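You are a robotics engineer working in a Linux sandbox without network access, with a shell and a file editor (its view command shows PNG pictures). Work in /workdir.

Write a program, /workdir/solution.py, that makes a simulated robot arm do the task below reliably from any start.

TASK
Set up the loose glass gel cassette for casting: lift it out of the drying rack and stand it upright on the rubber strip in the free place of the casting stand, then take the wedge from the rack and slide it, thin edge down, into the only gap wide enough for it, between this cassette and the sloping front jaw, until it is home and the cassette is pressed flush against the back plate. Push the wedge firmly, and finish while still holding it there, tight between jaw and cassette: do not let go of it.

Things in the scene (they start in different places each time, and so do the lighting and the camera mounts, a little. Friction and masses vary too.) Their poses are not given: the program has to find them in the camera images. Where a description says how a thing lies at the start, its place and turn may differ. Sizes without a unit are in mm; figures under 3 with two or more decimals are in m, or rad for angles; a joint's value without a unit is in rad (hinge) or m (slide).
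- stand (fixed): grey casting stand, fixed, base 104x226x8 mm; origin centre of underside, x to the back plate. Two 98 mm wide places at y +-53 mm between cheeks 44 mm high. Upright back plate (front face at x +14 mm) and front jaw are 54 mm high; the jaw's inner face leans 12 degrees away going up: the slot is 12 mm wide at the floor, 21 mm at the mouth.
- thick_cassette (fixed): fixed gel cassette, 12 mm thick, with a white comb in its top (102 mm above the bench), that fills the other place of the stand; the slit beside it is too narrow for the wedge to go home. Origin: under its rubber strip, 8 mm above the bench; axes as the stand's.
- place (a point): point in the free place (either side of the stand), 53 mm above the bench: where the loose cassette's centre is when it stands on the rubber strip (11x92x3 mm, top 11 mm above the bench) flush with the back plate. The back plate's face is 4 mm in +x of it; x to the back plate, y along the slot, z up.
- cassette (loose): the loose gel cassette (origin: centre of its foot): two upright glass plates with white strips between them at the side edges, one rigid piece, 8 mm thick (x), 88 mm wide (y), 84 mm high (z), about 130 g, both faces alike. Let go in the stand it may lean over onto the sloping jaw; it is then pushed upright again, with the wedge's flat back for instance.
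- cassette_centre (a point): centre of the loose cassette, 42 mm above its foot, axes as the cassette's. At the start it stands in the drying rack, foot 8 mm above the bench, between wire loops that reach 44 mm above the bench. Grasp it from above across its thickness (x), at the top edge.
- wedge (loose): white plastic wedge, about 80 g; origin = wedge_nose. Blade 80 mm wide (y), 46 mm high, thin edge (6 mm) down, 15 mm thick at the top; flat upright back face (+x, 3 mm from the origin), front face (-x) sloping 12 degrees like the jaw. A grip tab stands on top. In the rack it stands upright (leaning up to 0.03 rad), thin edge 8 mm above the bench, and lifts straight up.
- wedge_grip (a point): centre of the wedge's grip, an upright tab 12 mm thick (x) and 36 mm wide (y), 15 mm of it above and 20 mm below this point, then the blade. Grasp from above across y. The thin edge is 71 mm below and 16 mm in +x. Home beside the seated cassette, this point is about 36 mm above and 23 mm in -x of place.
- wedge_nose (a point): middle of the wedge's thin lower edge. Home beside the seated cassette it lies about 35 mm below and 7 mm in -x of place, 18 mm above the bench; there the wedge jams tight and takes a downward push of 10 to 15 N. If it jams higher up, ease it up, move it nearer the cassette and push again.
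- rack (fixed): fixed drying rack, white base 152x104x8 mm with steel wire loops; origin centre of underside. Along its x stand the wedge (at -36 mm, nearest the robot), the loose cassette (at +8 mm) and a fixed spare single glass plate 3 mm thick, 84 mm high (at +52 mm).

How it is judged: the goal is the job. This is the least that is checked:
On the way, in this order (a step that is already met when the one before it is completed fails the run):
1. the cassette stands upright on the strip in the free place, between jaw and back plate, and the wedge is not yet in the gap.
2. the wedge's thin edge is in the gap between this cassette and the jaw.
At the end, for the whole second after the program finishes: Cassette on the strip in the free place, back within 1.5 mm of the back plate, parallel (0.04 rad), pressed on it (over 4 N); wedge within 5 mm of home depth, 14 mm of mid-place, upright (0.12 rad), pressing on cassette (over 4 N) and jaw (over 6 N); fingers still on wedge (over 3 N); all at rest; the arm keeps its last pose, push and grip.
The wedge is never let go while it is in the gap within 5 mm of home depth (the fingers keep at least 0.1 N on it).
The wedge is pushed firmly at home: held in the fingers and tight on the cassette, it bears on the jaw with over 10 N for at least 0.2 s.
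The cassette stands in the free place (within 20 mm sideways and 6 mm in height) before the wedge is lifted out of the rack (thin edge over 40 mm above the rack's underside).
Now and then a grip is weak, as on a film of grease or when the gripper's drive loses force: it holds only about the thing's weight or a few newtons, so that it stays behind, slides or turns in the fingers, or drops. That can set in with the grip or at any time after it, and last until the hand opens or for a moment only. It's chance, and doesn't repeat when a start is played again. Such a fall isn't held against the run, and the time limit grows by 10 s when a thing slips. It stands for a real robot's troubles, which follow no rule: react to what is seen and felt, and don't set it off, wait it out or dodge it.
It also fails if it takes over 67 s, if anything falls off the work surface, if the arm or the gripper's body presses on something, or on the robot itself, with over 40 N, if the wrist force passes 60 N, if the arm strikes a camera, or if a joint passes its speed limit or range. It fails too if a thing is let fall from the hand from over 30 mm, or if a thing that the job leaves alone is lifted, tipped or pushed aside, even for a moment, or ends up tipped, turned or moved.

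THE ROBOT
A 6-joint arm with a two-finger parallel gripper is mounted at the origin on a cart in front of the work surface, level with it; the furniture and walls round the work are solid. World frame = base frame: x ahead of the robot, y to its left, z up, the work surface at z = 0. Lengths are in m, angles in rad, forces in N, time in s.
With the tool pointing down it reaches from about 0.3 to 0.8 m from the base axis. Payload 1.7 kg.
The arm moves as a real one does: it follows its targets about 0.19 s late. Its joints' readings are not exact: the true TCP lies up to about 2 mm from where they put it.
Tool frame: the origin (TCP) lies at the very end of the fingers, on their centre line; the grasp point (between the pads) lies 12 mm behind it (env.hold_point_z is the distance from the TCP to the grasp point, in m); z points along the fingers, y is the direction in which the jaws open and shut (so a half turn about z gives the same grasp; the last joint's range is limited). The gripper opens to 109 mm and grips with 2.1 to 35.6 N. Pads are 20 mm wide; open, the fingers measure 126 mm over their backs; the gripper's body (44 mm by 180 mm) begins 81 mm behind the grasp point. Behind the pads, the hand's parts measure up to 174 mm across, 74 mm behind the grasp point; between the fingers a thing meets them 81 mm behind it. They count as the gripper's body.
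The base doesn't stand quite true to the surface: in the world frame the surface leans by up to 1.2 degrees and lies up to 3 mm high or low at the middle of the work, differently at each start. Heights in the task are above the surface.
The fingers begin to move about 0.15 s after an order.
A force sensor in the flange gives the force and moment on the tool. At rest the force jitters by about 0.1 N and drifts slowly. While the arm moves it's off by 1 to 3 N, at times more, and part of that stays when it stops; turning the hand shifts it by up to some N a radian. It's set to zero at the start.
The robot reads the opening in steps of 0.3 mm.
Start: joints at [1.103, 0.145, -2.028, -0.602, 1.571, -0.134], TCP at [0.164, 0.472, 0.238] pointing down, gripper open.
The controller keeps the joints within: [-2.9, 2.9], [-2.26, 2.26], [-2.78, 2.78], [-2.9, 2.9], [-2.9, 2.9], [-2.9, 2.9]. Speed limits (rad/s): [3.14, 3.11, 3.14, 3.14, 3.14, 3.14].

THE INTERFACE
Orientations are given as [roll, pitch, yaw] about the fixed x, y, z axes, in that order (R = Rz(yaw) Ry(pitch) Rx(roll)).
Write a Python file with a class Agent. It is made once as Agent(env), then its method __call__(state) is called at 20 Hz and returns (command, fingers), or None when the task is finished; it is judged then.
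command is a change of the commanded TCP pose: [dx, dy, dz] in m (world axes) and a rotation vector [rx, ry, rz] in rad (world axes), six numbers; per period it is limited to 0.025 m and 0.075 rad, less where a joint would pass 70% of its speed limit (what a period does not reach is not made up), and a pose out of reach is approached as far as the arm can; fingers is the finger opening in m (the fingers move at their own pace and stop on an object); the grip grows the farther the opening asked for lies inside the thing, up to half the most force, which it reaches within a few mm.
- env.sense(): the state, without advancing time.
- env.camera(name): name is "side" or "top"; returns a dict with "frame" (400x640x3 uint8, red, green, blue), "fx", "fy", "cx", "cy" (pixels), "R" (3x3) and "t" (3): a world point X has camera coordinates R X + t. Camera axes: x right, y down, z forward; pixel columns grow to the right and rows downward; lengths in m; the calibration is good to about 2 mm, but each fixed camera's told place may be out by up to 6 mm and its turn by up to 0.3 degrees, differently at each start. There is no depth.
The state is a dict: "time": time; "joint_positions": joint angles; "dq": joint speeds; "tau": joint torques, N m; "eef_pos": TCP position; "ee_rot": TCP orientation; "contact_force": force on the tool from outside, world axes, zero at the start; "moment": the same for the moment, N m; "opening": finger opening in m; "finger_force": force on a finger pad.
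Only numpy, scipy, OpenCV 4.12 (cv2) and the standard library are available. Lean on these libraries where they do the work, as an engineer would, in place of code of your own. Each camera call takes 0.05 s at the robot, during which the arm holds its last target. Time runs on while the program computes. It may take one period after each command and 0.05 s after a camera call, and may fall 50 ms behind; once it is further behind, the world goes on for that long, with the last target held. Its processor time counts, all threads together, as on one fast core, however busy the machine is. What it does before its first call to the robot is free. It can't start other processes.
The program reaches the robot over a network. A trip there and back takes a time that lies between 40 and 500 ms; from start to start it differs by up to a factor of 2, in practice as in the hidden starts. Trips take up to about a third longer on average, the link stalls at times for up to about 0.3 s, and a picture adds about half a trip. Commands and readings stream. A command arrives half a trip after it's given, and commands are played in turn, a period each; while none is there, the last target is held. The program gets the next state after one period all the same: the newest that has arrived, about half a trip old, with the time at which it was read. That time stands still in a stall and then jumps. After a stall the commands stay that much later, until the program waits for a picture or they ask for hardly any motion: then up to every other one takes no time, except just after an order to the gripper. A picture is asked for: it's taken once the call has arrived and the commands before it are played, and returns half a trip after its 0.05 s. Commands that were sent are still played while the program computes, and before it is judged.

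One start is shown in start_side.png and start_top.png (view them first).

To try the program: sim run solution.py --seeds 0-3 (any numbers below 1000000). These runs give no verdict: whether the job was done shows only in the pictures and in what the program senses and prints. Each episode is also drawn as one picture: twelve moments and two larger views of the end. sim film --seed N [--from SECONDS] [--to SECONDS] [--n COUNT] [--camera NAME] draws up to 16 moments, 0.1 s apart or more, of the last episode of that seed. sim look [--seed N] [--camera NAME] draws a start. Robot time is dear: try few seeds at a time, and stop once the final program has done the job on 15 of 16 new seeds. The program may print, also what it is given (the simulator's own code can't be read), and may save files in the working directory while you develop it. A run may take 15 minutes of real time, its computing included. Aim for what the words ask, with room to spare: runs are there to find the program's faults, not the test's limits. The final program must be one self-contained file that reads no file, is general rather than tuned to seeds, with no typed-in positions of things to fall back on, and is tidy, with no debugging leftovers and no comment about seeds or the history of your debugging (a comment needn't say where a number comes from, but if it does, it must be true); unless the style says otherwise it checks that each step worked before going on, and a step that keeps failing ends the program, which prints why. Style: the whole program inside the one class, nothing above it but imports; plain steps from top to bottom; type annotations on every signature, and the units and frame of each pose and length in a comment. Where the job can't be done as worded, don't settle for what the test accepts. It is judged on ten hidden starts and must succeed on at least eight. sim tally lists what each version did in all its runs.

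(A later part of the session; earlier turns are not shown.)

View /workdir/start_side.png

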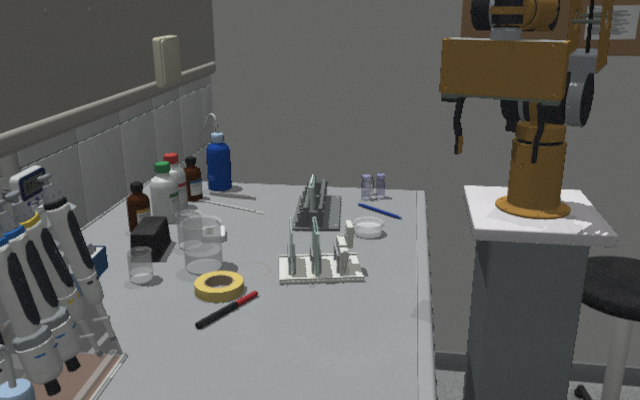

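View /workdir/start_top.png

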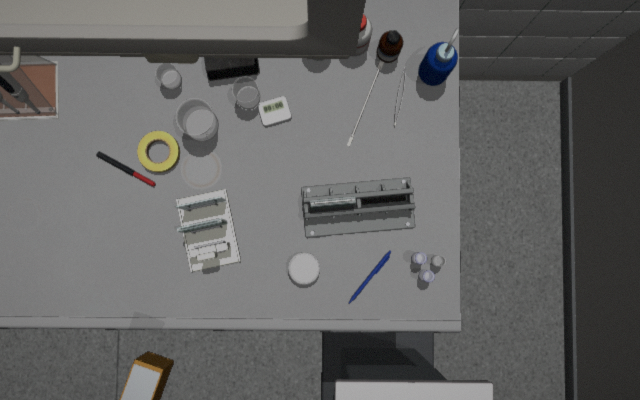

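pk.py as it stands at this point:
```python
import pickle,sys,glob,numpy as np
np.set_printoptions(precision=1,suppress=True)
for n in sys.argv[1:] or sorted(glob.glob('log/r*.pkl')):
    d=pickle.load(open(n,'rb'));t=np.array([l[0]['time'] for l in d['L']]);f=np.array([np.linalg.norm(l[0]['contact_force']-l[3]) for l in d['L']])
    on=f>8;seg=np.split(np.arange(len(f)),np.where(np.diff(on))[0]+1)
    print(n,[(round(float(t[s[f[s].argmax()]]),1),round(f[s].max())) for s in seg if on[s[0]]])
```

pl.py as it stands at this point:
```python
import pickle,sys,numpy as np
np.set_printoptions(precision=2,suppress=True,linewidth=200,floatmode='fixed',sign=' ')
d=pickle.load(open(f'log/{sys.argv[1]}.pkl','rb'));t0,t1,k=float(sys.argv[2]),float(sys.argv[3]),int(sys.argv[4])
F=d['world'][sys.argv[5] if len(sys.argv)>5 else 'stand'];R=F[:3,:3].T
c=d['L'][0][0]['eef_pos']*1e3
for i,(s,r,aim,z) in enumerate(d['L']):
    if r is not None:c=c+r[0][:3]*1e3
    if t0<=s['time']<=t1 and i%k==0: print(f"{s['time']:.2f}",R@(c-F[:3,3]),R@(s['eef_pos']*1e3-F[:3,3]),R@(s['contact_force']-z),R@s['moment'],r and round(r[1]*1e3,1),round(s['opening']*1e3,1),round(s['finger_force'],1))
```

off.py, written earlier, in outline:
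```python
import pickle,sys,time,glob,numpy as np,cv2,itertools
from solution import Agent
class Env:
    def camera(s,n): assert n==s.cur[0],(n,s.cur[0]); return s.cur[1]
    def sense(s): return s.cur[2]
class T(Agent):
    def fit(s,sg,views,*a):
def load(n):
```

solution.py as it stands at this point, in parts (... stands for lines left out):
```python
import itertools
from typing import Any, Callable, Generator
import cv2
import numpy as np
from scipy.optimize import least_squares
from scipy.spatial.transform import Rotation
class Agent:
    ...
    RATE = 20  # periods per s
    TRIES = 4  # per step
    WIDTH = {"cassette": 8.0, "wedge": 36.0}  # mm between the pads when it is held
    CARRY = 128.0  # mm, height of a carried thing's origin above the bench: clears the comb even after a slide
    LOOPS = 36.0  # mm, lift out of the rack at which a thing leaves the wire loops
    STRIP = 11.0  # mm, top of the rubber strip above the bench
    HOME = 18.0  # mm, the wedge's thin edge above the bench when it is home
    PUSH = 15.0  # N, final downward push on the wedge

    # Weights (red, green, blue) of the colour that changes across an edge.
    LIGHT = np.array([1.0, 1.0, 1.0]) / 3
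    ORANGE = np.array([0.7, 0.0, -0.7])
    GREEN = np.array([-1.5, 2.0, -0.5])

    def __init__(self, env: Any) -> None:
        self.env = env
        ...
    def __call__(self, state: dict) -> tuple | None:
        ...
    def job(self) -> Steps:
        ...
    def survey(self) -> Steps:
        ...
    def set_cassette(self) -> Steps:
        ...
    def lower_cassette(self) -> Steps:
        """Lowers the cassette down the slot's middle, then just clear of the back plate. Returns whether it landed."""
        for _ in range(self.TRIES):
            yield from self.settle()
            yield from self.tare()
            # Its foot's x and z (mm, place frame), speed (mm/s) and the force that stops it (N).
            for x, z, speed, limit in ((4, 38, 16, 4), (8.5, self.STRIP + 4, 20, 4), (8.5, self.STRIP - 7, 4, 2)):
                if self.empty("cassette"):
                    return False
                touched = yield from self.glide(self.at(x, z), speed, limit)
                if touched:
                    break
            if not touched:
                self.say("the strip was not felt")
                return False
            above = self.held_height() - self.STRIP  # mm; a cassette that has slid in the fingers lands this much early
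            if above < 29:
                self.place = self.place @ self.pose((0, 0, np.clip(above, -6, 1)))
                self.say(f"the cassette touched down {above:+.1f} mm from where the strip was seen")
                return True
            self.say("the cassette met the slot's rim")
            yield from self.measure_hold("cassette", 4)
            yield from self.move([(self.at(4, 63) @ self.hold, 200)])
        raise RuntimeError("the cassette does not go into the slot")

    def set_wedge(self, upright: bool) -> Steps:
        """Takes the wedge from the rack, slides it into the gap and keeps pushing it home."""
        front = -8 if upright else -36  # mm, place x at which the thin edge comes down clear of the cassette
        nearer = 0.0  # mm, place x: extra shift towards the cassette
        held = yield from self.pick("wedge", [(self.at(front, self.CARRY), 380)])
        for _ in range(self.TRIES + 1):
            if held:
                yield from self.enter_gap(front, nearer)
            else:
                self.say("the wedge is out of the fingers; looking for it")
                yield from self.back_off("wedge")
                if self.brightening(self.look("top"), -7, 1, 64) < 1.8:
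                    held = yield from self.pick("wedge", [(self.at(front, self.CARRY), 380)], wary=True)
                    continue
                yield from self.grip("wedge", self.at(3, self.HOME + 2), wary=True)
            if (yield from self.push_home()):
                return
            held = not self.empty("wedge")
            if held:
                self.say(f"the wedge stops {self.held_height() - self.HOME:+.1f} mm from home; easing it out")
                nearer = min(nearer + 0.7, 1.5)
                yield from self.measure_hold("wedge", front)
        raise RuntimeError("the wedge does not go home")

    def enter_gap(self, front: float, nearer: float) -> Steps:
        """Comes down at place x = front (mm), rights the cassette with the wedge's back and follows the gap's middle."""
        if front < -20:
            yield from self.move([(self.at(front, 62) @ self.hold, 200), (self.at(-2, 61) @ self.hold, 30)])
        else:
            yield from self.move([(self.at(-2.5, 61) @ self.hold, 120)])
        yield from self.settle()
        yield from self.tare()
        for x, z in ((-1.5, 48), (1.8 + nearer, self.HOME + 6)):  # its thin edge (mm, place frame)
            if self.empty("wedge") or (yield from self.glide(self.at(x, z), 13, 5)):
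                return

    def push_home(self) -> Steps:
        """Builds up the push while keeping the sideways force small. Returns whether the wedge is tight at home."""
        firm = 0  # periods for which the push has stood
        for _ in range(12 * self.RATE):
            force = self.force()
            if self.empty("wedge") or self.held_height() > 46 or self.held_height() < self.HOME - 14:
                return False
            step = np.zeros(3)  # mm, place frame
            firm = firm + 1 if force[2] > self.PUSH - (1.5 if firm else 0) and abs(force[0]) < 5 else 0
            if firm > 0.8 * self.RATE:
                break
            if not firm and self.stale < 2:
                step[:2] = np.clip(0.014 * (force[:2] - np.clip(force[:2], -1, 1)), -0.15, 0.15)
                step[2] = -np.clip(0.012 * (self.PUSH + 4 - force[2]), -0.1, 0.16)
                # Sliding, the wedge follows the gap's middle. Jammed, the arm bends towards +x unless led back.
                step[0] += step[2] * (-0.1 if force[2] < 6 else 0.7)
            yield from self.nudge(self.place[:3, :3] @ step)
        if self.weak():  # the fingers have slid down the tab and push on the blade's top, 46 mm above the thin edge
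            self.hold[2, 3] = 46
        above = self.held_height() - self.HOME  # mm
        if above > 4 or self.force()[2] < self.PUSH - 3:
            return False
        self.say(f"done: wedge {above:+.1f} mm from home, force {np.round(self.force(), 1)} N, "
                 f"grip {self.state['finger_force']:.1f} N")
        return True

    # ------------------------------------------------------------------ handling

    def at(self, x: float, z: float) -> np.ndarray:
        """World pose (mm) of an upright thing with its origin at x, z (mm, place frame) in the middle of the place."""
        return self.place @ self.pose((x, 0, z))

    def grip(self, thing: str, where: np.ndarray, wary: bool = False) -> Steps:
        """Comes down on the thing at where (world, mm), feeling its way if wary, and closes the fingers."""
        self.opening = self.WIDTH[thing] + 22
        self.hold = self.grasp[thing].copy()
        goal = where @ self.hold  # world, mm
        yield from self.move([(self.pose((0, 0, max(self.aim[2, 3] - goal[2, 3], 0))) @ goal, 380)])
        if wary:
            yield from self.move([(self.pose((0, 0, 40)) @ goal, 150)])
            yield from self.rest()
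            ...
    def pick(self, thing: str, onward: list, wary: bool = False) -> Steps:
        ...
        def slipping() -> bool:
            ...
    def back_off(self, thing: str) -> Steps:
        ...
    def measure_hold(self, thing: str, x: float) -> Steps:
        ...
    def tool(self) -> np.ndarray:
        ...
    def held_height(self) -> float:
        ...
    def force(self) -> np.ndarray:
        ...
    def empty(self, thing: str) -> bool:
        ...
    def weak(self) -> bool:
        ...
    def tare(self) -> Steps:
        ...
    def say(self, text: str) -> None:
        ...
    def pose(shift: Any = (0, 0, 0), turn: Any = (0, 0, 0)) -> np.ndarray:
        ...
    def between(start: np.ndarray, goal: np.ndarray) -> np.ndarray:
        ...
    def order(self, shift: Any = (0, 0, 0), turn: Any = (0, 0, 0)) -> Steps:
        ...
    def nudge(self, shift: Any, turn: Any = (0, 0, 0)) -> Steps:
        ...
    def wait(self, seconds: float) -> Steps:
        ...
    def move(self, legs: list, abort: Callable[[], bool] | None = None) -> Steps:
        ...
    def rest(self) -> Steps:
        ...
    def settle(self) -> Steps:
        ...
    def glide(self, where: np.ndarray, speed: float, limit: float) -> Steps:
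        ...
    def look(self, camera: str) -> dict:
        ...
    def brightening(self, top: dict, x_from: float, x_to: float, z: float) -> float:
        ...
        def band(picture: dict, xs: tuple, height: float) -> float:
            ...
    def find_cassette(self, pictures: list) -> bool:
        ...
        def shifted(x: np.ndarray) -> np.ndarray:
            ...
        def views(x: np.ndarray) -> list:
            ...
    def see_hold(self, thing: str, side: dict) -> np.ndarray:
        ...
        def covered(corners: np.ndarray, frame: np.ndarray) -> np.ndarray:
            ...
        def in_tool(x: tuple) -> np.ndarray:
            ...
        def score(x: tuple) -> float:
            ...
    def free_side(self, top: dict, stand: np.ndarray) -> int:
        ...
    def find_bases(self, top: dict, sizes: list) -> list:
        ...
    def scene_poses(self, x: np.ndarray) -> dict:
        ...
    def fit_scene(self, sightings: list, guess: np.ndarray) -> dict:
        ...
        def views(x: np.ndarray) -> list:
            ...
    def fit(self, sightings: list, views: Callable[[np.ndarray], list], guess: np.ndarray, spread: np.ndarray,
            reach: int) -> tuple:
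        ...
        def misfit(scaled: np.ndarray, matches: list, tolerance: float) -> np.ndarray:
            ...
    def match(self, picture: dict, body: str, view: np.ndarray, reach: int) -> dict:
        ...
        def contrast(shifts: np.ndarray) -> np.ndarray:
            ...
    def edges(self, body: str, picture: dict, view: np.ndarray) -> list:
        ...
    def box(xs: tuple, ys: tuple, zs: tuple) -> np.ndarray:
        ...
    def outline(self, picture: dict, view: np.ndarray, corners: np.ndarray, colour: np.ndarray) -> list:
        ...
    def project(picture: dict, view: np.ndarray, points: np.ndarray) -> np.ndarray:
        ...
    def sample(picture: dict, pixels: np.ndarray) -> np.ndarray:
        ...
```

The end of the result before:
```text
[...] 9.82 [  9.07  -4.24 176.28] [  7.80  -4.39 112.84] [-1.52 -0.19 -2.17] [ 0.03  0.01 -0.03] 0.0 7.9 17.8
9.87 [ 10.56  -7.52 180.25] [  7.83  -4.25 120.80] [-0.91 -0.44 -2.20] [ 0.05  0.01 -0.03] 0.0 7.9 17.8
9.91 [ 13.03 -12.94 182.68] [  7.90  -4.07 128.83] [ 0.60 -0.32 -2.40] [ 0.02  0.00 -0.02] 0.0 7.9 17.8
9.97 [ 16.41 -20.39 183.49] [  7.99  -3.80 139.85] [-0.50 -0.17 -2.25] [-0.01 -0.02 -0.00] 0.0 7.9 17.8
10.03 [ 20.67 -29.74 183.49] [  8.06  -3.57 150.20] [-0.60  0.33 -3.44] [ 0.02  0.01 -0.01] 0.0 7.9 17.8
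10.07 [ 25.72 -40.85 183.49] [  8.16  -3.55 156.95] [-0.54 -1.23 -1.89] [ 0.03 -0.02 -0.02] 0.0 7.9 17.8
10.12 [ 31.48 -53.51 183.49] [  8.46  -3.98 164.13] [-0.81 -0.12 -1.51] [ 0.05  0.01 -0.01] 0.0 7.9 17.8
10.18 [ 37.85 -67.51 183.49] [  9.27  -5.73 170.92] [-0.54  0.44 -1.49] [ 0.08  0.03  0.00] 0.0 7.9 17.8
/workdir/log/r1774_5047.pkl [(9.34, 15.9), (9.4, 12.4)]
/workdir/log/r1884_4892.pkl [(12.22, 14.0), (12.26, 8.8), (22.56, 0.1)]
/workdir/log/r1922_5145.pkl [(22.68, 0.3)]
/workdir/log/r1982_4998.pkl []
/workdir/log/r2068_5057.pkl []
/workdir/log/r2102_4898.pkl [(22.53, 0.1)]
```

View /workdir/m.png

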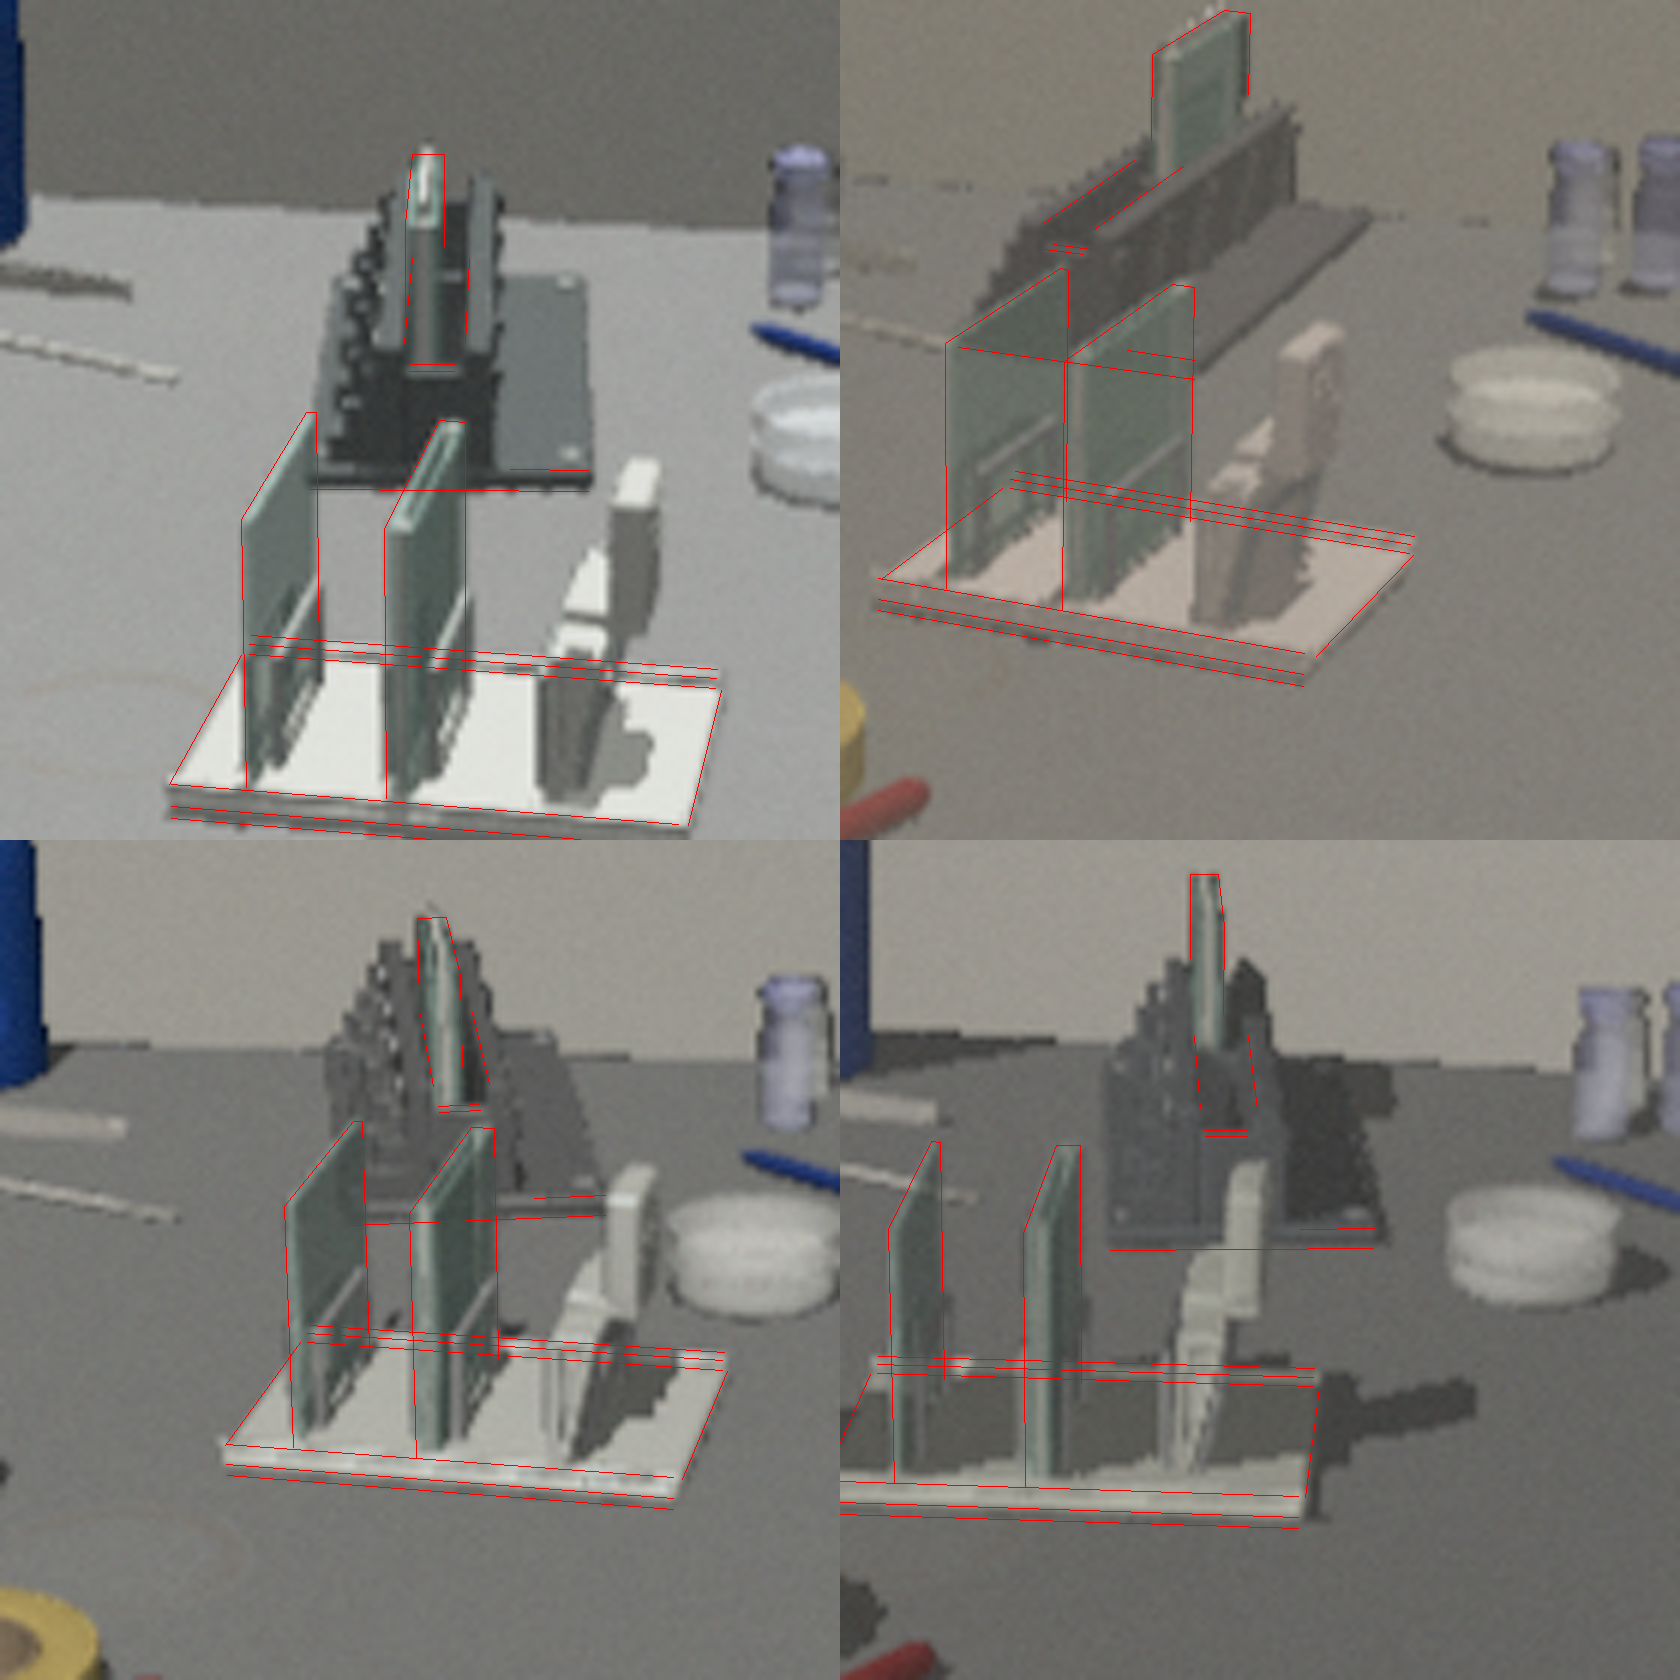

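```bash
cd /workdir; cat > ed.py <<'E'
s=open('/workdir/solution.py').read()
def rep(a,b):
    global s
    assert a in s,a
    s=s.replace(a,b,1)
def sect(a,b,new):
    global s
    i=s.index(a);j=s.index(b,i);s=s[:i]+new+s[j:]
def save(): open('/workdir/solution.py','w').write(s)
E
python3 - <<'E'
from ed import *
rep("((4, 38, 16, 4), (8.5, self.STRIP + 4, 20, 4), (8.5, self.STRIP - 7, 4, 2))","((4, 44, 12, 3), (9, self.STRIP + 5, 9, 3), (9, self.STRIP - 7, 4, 2))")
rep("np.clip(above, -6, 1)","min(above, 0)")
sect("    def set_wedge","    # ------------------------------------------------------------------ handling",'''    def set_wedge(self, upright: bool) -> Steps:
        """Takes the wedge from the rack, slides it into the gap and keeps pushing it home."""
        front = -8 if upright else -36  # mm, place x at which the thin edge comes down clear of the cassette
        held = yield from self.pick("wedge", [(self.at(front, self.CARRY), 380)])
        for tries_left in reversed(range(self.TRIES)):
            if held:
                yield from self.reach_gap(front)
            else:
                yield from self.back_off("wedge")
                if self.brightening(self.look("top"), -7, 1, 64) < 1.8:
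                    self.say("the wedge is not in the gap; feeling for it in the rack")
                    held = yield from self.pick("wedge", [(self.at(front, self.CARRY), 380)], wary=True)
                    continue
                self.say("the wedge has dropped into the gap; gripping it there")
                yield from self.grip("wedge", self.at(3, self.HOME + 2), wary=True)
            tight = yield from self.push_down()
            held = not self.empty("wedge")
            if not held:
                self.say("the wedge slipped out of the fingers")
                continue
            above = self.held_height() - self.HOME  # mm; a wedge that has slid in the fingers reads this much high
            if tight and above < 4:
                self.say(f"done: the wedge is {above:+.1f} mm from home and takes {self.force()[2]:.1f} N")
                return
            self.say(f"the wedge stops {above:+.1f} mm from home")
            if not tries_left or self.state["time"] > self.LAST_RETRY:
                break
            front = -36
            yield from self.measure_hold("wedge", -8)
        raise RuntimeError("the wedge could not be brought home for certain")

    def reach_gap(self, front: float) -> Steps:
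        """Comes down at place x = front (mm) and brings the thin edge over the gap, righting a leaning cassette."""
        if front < -20:
            yield from self.move([(self.at(front, self.CARRY) @ self.hold, 200), (self.at(front, 62) @ self.hold, 200)])
            yield from self.move([(self.at(-1.5, 61) @ self.hold, 35)])
        else:
            yield from self.move([(self.at(-1.5, 61) @ self.hold, 120)])
        yield from self.settle()
        yield from self.tare()

    def push_down(self) -> Steps:
        """Slides the wedge down the jaw until it jams, and builds up the push. Returns whether the push stands."""
        radial = self.place[:3, :3].T @ (self.place[:3, 3] * (1, 1, 0))  # place frame, away from the robot's base
        radial /= np.linalg.norm(radial)
        touching = firm = 0  # periods with any contact so far, and periods for which the full push has stood
        for _ in range(20 * self.RATE):
            force, height = self.force(), self.held_height()  # N and mm, place frame
            if self.empty("wedge") or height < self.HOME - 14 or (height > 49 and force[2] > 6):
                return False
            touching += max(abs(force[0]), force[2]) > 2.5
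            firm = firm + 1 if force[2] > self.PUSH - (1 if firm else 0) and abs(force[0]) < 4 else 0
            if firm > 0.8 * self.RATE:
                break
            step = np.zeros(3)  # mm, place frame
            if not firm and self.stale < 2:
                # A jammed arm turns downward travel into outward force as well. The sum of the two forces
                # answers to downward travel alone, so that sets the descent; the sideways force is steered to zero.
                load = force[2] + force @ radial
                speed = 1.3 if height < self.HOME + 3.5 else 2.6 if touching > 1 or height < self.HOME + 10 else 8  # mm/s
                step[2] = -np.clip(0.025 * (self.PUSH + 2.5 - load), -0.03, speed / self.RATE)
                step[:2] = (0.004 if force[2] > 8 else 0.012) * (force[:2] - np.clip(force[:2], -0.7, 0.7))
                if force[2] > 6:
                    step += 0.55 * step[2] * radial
                elif height < 52:
                    step[0] -= 0.12 * step[2]  # the gap's middle, nearing the cassette
            yield from self.nudge(self.place[:3, :3] @ step)
        if self.weak():  # the fingers have slid down the tab and push on the blade's top, 46 mm above the thin edge
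            self.hold[2, 3] = 46
        return self.force()[2] > self.PUSH - 3

''')
rep("    PUSH = 15.0  # N, final downward push on the wedge\n","    PUSH = 15.0  # N, final downward push on the wedge\n    LAST_RETRY = 50.0  # s; later than this there is no time to take the wedge out and push it in again\n")
save()
E
cat > f1.py <<'E'

_L = Agent
class Agent(_L):
    """emulated slide/turn in the fingers"""
    C=(SC,AC); W=(SW,AW); done=()
    def pick(s, thing, onward, wary=False):
        nominal=s.grasp[thing]; sl,an=s.C if thing=='cassette' else s.W
        if thing in s.done or (sl==0 and an==0): return (yield from _L.pick(s,thing,onward,wary))
        s.done+=(thing,); pads=s.pose((0,0,-11.5))
        s.grasp[thing]=nominal@s.pose((0,0,-sl))@pads@s.pose(turn=(0,an,0))@np.linalg.inv(pads)
        if thing=='cassette': r=yield from _L.pick(s,thing,onward[:1],wary)
        else: r=yield from _L.pick(s,thing,onward,wary)
        s.grasp[thing]=nominal; s.hold=nominal.copy(); s.say(f"FAULT {thing} {sl} {-an}")
        yield from s.move([(g@s.hold,v) for g,v in onward])
        return r
E
mk(){ (cat solution.py logtail.py; sed "s/SC,AC/$1/; s/SW,AW/$2/" f1.py) > dev.py; }
cat solution.py logtail.py > dev.py; sim run dev.py --seeds 13-14 | grep -v drawn
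mk 12,0 9,0;  sim run dev.py --seeds 15 | grep -v drawn
mk 8,0.18 6,0.17;  sim run dev.py --seeds 16 | grep -v drawn; python3 pk.py
```

```text
seed 13: ran (45.14 s, 0.42 s of it while the program computed)
  peaks (forces smoothed over 0.04 s; joint_speed as a share of its limit): {'wrist_N': 21.2, 'joint_speed': 0.56}
  printed:
      6.0 s  the free place is the right one
     19.7 s  the cassette touched down -1.2 mm from where the strip was seen
     23.6 s  the cassette is in its place, upright
     43.8 s  done: the wedge is +0.2 mm from home and takes 20.3 N
    log r2129_4835 [ 3.7 -0.1 18.2]
seed 14: ran (42.18 s, 0.45 s of it while the program computed)
  peaks (forces smoothed over 0.04 s; joint_speed as a share of its limit): {'wrist_N': 16.29, 'joint_speed': 0.54}
  printed:
      5.4 s  the free place is the left one
     18.2 s  the cassette touched down -1.1 mm from where the strip was seen
     22.1 s  the cassette is in its place, leaning on the jaw
     40.8 s  done: the wedge is +0.2 mm from home and takes 17.3 N
    log r2117_5083 [ 3.1 -0.2 18.2]
2 run
seed 15: ran (62.41 s, 0.41 s of it while the program computed)
  peaks (forces smoothed over 0.04 s; joint_speed as a share of its limit): {'wrist_N': 22.43, 'joint_speed': 0.58}
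  printed:
      5.4 s  the free place is the right one
      9.9 s  FAULT cassette 12 0
     16.4 s  the cassette touched down +10.6 mm from where the strip was seen
     19.8 s  the cassette is in its place, upright
     24.2 s  FAULT wedge 9 0
     41.0 s  the wedge stops +8.4 mm from home
     43.7 s  the wedge has slid 8 mm and turned 0.04 rad in the fingers
     61.0 s  done: the wedge is -0.1 mm from home and takes 21.2 N
    log r2061_4952 [ 1.3  0.  17.9]
1 run
seed 16: ran (54.73 s, 0.38 s of it while the program computed)
  peaks (forces smoothed over 0.04 s; joint_speed as a share of its limit): {'wrist_N': 19.81, 'joint_speed': 0.56}
  printed:
      5.7 s  the free place is the left one
     10.2 s  FAULT cassette 8 -0.18
     14.6 s  the cassette met the slot's rim
     17.5 s  the cassette has slid 9 mm and turned -0.19 rad in the fingers
     26.8 s  the cassette touched down -1.5 mm from where the strip was seen
     30.1 s  the cassette is in its place, upright
     34.6 s  FAULT wedge 6 -0.17
     37.3 s  the wedge stops +43.7 mm from home
     40.1 s  the wedge has slid 3 mm and turned -0.25 rad in the fingers
     53.3 s  the wedge stops +7.6 mm from home
     53.3 s  giving up: the wedge could not be brought home for certain
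    log r1971_4895 [ 2.2  0.3 25.6]
1 run
log/r1774_5047.pkl [(15.9, 15), (31.9, 32), (32.6, 9), (33.5, 27)]
log/r1884_4892.pkl [(9.6, 9), (16.7, 12), (23.0, 8), (32.3, 24), (33.6, 28)]
log/r1922_5145.pkl [(16.4, 13), (23.1, 10), (31.8, 28), (32.5, 9), (33.1, 28)]
log/r1971_4895.pkl [(14.9, 13), (27.1, 13), (33.0, 8), (36.1, 9), (36.8, 10), (37.6, 11), (41.2, 12), (52.7, 16)]
log/r1982_4998.pkl [(8.7, 8), (15.9, 13), (18.9, 8), (19.6, 9), (19.9, 9), (20.1, 9), (20.7, 8), (20.9, 8), (21.1, 8), (22.1, 9), (31.1, 18), (32.8, 19)]
log/r2061_4952.pkl [(16.7, 15), (41.5, 26), (56.7, 8), (59.7, 24)]
log/r2068_5057.pkl [(16.5, 13), (31.7, 25), (32.9, 21)]
log/r2102_4898.pkl [(16.2, 10), (22.9, 9), (32.8, 40), (33.7, 10), (34.5, 33)]
log/r2117_5083.pkl [(8.6, 10), (18.4, 12), (24.8, 11), (40.7, 18)]
log/r2129_4835.pkl [(19.8, 15), (26.4, 10), (42.5, 22)]
```

```bash
cd /workdir; python3 pl.py r2129_4835 29 44 8; echo; python3 pl.py r1971_4895 42 54 8; cat > vw.py <<'E'
from off import *
R=[]
def crop(A,p,T,h=50,k=6):
    c=A.project(p,A.scene[p['camera']]@p['told']@T,np.array([0,0,0.])).astype(int)
    return cv2.resize(p['rgb'][c[1]-h:c[1]+h,c[0]-h:c[0]+h,::-1].astype(np.uint8),None,fx=k,fy=k,interpolation=cv2.INTER_CUBIC),c
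d,e,A,P=load('log/r2117_5083.pkl');R.append(crop(A,P[6],A.at(0,54))[0]);print([A.brightening(P[6],*b) for b in((9,12.5,54),(-6,-1,54))]);R.append(crop(A,P[0],A.at(0,54))[0])
for n in('r2061_4952','r1971_4895'):
    d,e,A,P=load(f'log/{n}.pkl');p=P[-1];im,c=crop(A,p,p['hand']);R.append(im)
    D=np.linalg.norm(cv2.GaussianBlur(p['rgb']-P[1]['rgb'],(0,0),.6),axis=2)[c[1]-50:c[1]+50,c[0]-50:c[0]+50]
    im=cv2.cvtColor(cv2.resize(np.clip(D*20,0,255).astype(np.uint8),None,fx=6,fy=6,interpolation=0),8)
    H=A.see_hold('wedge',p);cs=np.r_[A.box((-12,3),(-40,40),(46,)),A.box((-3,3),(-40,40),(0,))]
    u=(A.project(p,A.scene['side']@p['told']@p['hand']@np.linalg.inv(H),cs)-c+50.5)*6
    cv2.polylines(im,[cv2.convexHull(u.astype(np.int32))],True,(0,0,255));R.append(im)
cv2.imwrite('m.png',np.vstack([np.hstack(R[0::2]),np.hstack(R[1::2])]))
E
python3 vw.py
```

View /workdir/m.png

```text
29.31 [-16.10 -53.60 109.17] [-16.66 -53.00 122.72] [ 0.85 -0.57 -2.29] [ 0.01  0.00 -0.07] 0.0 35.8 17.8
29.70 [-16.10 -53.60 109.17] [-15.58 -53.22 110.88] [ 0.74 -0.13 -1.19] [ 0.01  0.00 -0.07] 0.0 35.8 17.8
30.11 [-16.06 -53.44 109.24] [-15.79 -53.20 110.25] [ 0.53 -0.07 -1.25] [-0.01  0.00 -0.08] 0.0 35.8 17.8
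30.51 [-16.06 -53.44 107.64] [-15.82 -53.19 110.14] [-0.16  0.19  0.02] [-0.00 -0.00 -0.08] 0.0 35.8 17.8
30.90 [-16.06 -53.44 104.44] [-15.96 -53.17 107.66] [-0.35  0.27  0.09] [ 0.01  0.01 -0.08] 0.0 35.8 17.8
31.31 [-16.06 -53.44 101.24] [-15.89 -53.18 104.51] [ 0.00 -0.11  0.18] [-0.01  0.00 -0.07] 0.0 35.8 17.8
31.70 [-15.97 -53.44  98.04] [-15.87 -53.18 101.40] [ 0.17 -0.19  0.77] [-0.00  0.03 -0.07] 0.0 35.8 17.8
32.10 [-15.58 -53.44  94.84] [-15.68 -53.21  98.20] [ 0.13  0.05  0.58] [ 0.01  0.02 -0.08] 0.0 35.8 17.8
32.51 [-15.20 -53.44  91.64] [-15.30 -53.26  94.94] [ 0.50  0.28  0.75] [ 0.01  0.00 -0.09] 0.0 35.8 17.8
32.91 [-14.82 -53.44  88.44] [-14.91 -53.29  91.74] [-0.07 -0.05  0.71] [ 0.01  0.04 -0.07] 0.0 35.8 17.8
33.30 [-14.43 -53.44  85.24] [-14.53 -53.28  88.60] [-0.54  0.59  0.61] [-0.00  0.00 -0.08] 0.0 35.8 17.8
33.71 [-14.05 -53.44  82.04] [-14.14 -53.33  85.33] [-0.47  0.42  0.05] [-0.02  0.04 -0.09] 0.0 35.8 17.8
34.11 [-13.66 -53.44  78.84] [-13.76 -52.98  82.13] [-0.12  0.29  0.74] [ 0.01  0.02 -0.10] 0.0 35.8 17.8
34.51 [-13.29 -53.43  75.64] [-13.38 -53.02  78.93] [-1.04  0.53  0.30] [ 0.01 -0.01 -0.09] 0.0 35.8 17.8
34.91 [-13.10 -53.43  74.06] [-13.10 -53.06  75.80] [-0.20  0.58  0.06] [-0.01  0.01 -0.10] 0.0 35.8 17.8
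35.30 [-12.97 -53.43  73.02] [-12.93 -53.08  74.66] [-0.18  0.51 -0.18] [ 0.01 -0.00 -0.08] 0.0 35.8 17.8
35.70 [-12.85 -53.43  71.98] [-12.81 -52.81  73.61] [-0.00  0.36  0.64] [ 0.00 -0.07 -0.10] 0.0 35.8 17.8
36.11 [-12.72 -53.43  70.94] [-12.63 -52.83  72.63] [ 0.91  0.08  1.30] [ 0.03 -0.16 -0.12] 0.0 35.8 17.8
36.50 [-12.52 -53.43  69.90] [-12.47 -52.85  71.67] [ 2.21  0.40  1.86] [ 0.04 -0.36 -0.19] 0.0 35.8 17.8
36.91 [-12.27 -53.43  69.31] [-12.33 -52.85  70.70] [ 3.18  0.37  4.01] [ 0.07 -0.69 -0.31] 0.0 35.8 17.8
37.31 [-11.99 -53.43  68.79] [-12.09 -52.88  70.02] [ 2.23  0.51  5.13] [ 0.10 -0.51 -0.37] 0.0 35.8 17.8
37.71 [-11.90 -53.42  68.27] [-11.87 -52.91  69.42] [ 1.46  0.84  6.19] [ 0.12 -0.35 -0.36] 0.0 35.8 17.8
38.11 [-12.12 -53.41  67.75] [-11.69 -52.93  69.02] [ 0.51  0.90  6.75] [ 0.16 -0.10 -0.37] 0.0 35.8 17.8
38.50 [-12.40 -53.39  67.23] [-11.54 -52.94  68.73] [-0.65  0.95  6.86] [ 0.14  0.12 -0.32] 0.0 35.8 17.8
38.90 [-12.69 -53.37  66.70] [-11.40 -52.97  68.43] [-0.96  1.03  6.62] [ 0.16  0.32 -0.19] 0.0 35.8 17.8
39.31 [-13.07 -53.36  66.18] [-11.25 -52.99  68.15] [-3.86  0.48  8.38] [ 0.16  0.86 -0.13] 0.0 35.8 17.8
39.69 [-13.46 -53.36  65.72] [-11.22 -53.00  68.13] [-6.36  0.46 10.91] [ 0.21  1.36 -0.14] 0.0 35.8 17.8
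40.10 [-13.93 -53.36  65.20] [-11.19 -53.01  68.12] [-6.30  0.66 12.09] [ 0.25  1.30 -0.14] 0.0 35.8 17.8
40.51 [-14.40 -53.36  64.67] [-11.16 -53.01  68.10] [-6.12  0.49 13.64] [ 0.26  1.29 -0.08] 0.0 35.8 17.8
40.91 [-14.85 -53.36  64.15] [-11.13 -53.01  68.08] [-5.63  0.59 15.11] [ 0.27  1.24 -0.13] 0.0 35.8 17.8
41.24 [-15.29 -53.36  63.63] [-11.12 -53.02  68.08] [-6.17  0.63 16.61] [ 0.27  1.25 -0.09] 0.0 35.8 17.8
41.70 [-15.73 -53.36  63.10] [-11.07 -53.01  68.06] [-4.67  0.62 16.95] [ 0.25  0.99 -0.13] 0.0 35.8 17.8
42.11 [-16.16 -53.35  62.59] [-11.04 -53.02  68.03] [-5.00  0.96 20.10] [ 0.29  1.16 -0.14] 0.0 35.8 17.8
42.50 [-16.47 -53.35  62.28] [-11.00 -53.02  68.00] [-5.18  0.78 21.63] [ 0.30  1.13 -0.12] 0.0 35.8 17.8
42.90 [-16.62 -53.34  62.23] [-11.00 -53.02  68.00] [-4.12  0.59 21.38] [ 0.31  0.93 -0.10] 0.0 35.8 17.8
43.30 [-16.62 -53.34  62.23] [-11.00 -53.02  68.00] [-3.07  0.68 20.59] [ 0.28  0.77 -0.09] 0.0 35.8 17.8
43.70 [-16.62 -53.34  62.23] [-11.01 -53.02  68.00] [-3.26  0.48 20.61] [ 0.29  0.76 -0.11] 0.0 35.8 17.8

42.34 [-37.45  52.28 113.00] [-48.12  53.26 114.30] [  4.43   1.37 -10.46] [ 0.12  0.43 -0.10] 0.0 35.8 17.8
42.75 [-23.87  52.28 112.61] [-35.12  52.84 114.27] [ 3.90  1.18 -9.89] [ 0.12  0.39 -0.12] 0.0 35.8 17.8
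43.15 [-15.00  52.28 112.35] [-22.02  52.68 113.46] [  4.19   1.09 -10.05] [ 0.14  0.39 -0.12] 0.0 35.8 17.8
43.55 [-14.21  52.28 112.33] [-14.65  52.68 113.18] [  4.12   1.21 -10.30] [ 0.13  0.38 -0.09] 0.0 35.8 17.8
43.95 [-13.69  52.49 113.41] [-14.05  52.71 113.21] [  4.73   1.25 -10.69] [ 0.14  0.36 -0.10] 0.0 35.8 17.8
44.35 [-13.69  52.49 113.01] [-13.74  52.83 113.33] [-0.13  0.27 -0.14] [ 0.14  0.38 -0.08] 0.0 35.8 17.8
44.62 [-13.69  52.49 110.21] [-13.73  52.84 113.34] [-0.22  0.22  0.05] [ 0.12  0.37 -0.12] 0.0 35.8 17.8
45.15 [-13.69  52.49 107.81] [-13.49  52.93 111.92] [-0.34  0.13  0.14] [ 0.12  0.38 -0.11] 0.0 35.8 17.8
45.55 [-13.69  52.49 104.61] [-13.14  53.06 109.40] [ 0.00 -0.13  0.90] [ 0.11  0.38 -0.09] 0.0 35.8 17.8
45.95 [-13.69  52.50 101.41] [-12.91  53.16 106.42] [-0.08  0.13  0.02] [ 0.13  0.41 -0.11] 0.0 35.8 17.8
46.35 [-13.35  52.50  98.21] [-13.09  52.83 102.99] [-0.81 -0.09  0.13] [ 0.12  0.40 -0.12] 0.0 35.8 17.8
46.74 [-12.97  52.50  95.02] [-13.31  52.85  99.51] [ 0.04  0.63  0.73] [ 0.14  0.37 -0.09] 0.0 35.8 17.8
47.15 [-12.59  52.50  91.87] [-13.47  52.83  95.86] [ 0.74  0.45  1.22] [ 0.12  0.35 -0.09] 0.0 35.8 17.8
47.55 [-12.21  52.50  88.67] [-13.54  52.49  92.29] [ 0.20  0.02  0.87] [ 0.11  0.39 -0.10] 0.0 35.8 17.8
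47.95 [-11.84  52.50  85.47] [-12.37  52.86  89.73] [-1.27  0.12  1.08] [ 0.10  0.67 -0.14] 0.0 35.8 17.8
48.35 [-11.70  52.50  83.08] [-11.98  53.03  86.57] [-2.48 -0.07  1.44] [ 0.14  1.03 -0.12] 0.0 35.8 17.8
48.75 [-11.82  52.50  82.04] [-11.67  52.85  83.93] [-3.90 -0.09  2.00] [ 0.11  1.29 -0.17] 0.0 35.8 17.8
49.15 [-12.01  52.50  81.00] [-11.56  52.88  83.09] [-3.91  0.46  1.88] [ 0.10  1.23 -0.16] 0.0 35.8 17.8
49.55 [-12.19  52.50  79.96] [-11.53  52.90  82.17] [-4.09  0.22  1.74] [ 0.12  1.30 -0.16] 0.0 35.8 17.8
49.94 [-12.42  52.50  78.92] [-11.49  52.92  81.32] [-4.35  0.45  1.56] [ 0.11  1.27 -0.15] 0.0 35.8 17.8
50.35 [-12.62  52.50  77.88] [-11.29  52.98  80.73] [-3.84 -0.24  2.81] [ 0.08  1.06 -0.18] 0.0 35.8 17.8
50.74 [-12.80  52.48  76.84] [-11.05  53.03  80.21] [-2.34 -0.46  6.05] [ 0.05  0.74 -0.18] 0.0 35.8 17.8
51.15 [-13.44  52.26  75.80] [-10.77  53.07  79.76] [-1.53 -0.59  7.98] [-0.03  0.49 -0.17] 0.0 35.8 17.8
51.55 [-13.98  52.04  74.75] [-10.74  53.07  79.66] [-0.70 -0.47 10.31] [-0.00  0.23 -0.15] 0.0 35.8 17.8
51.93 [-14.51  51.82  73.71] [-10.66  53.06  79.53] [ 0.43 -0.38 11.92] [ 0.01 -0.03 -0.13] 0.0 35.8 17.8
52.35 [-14.84  51.69  73.06] [-10.56  53.05  79.36] [ 1.06 -0.32 13.91] [ 0.01 -0.25 -0.14] 0.0 35.8 17.8
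52.74 [-14.88  51.67  72.97] [-10.48  53.05  79.22] [ 1.39 -0.30 15.56] [ 0.01 -0.38 -0.15] 0.0 35.8 17.8
53.15 [-14.88  51.67  72.97] [-10.47  53.05  79.20] [ 1.56 -0.33 15.76] [ 0.03 -0.40 -0.14] 0.0 35.8 17.8
[np.float32(3.1247656), np.float32(1.5733613)]
 43.7 s  the wedge has slid 8 mm and turned 0.04 rad in the fingers
 40.1 s  the wedge has slid 3 mm and turned -0.25 rad in the fingers
```

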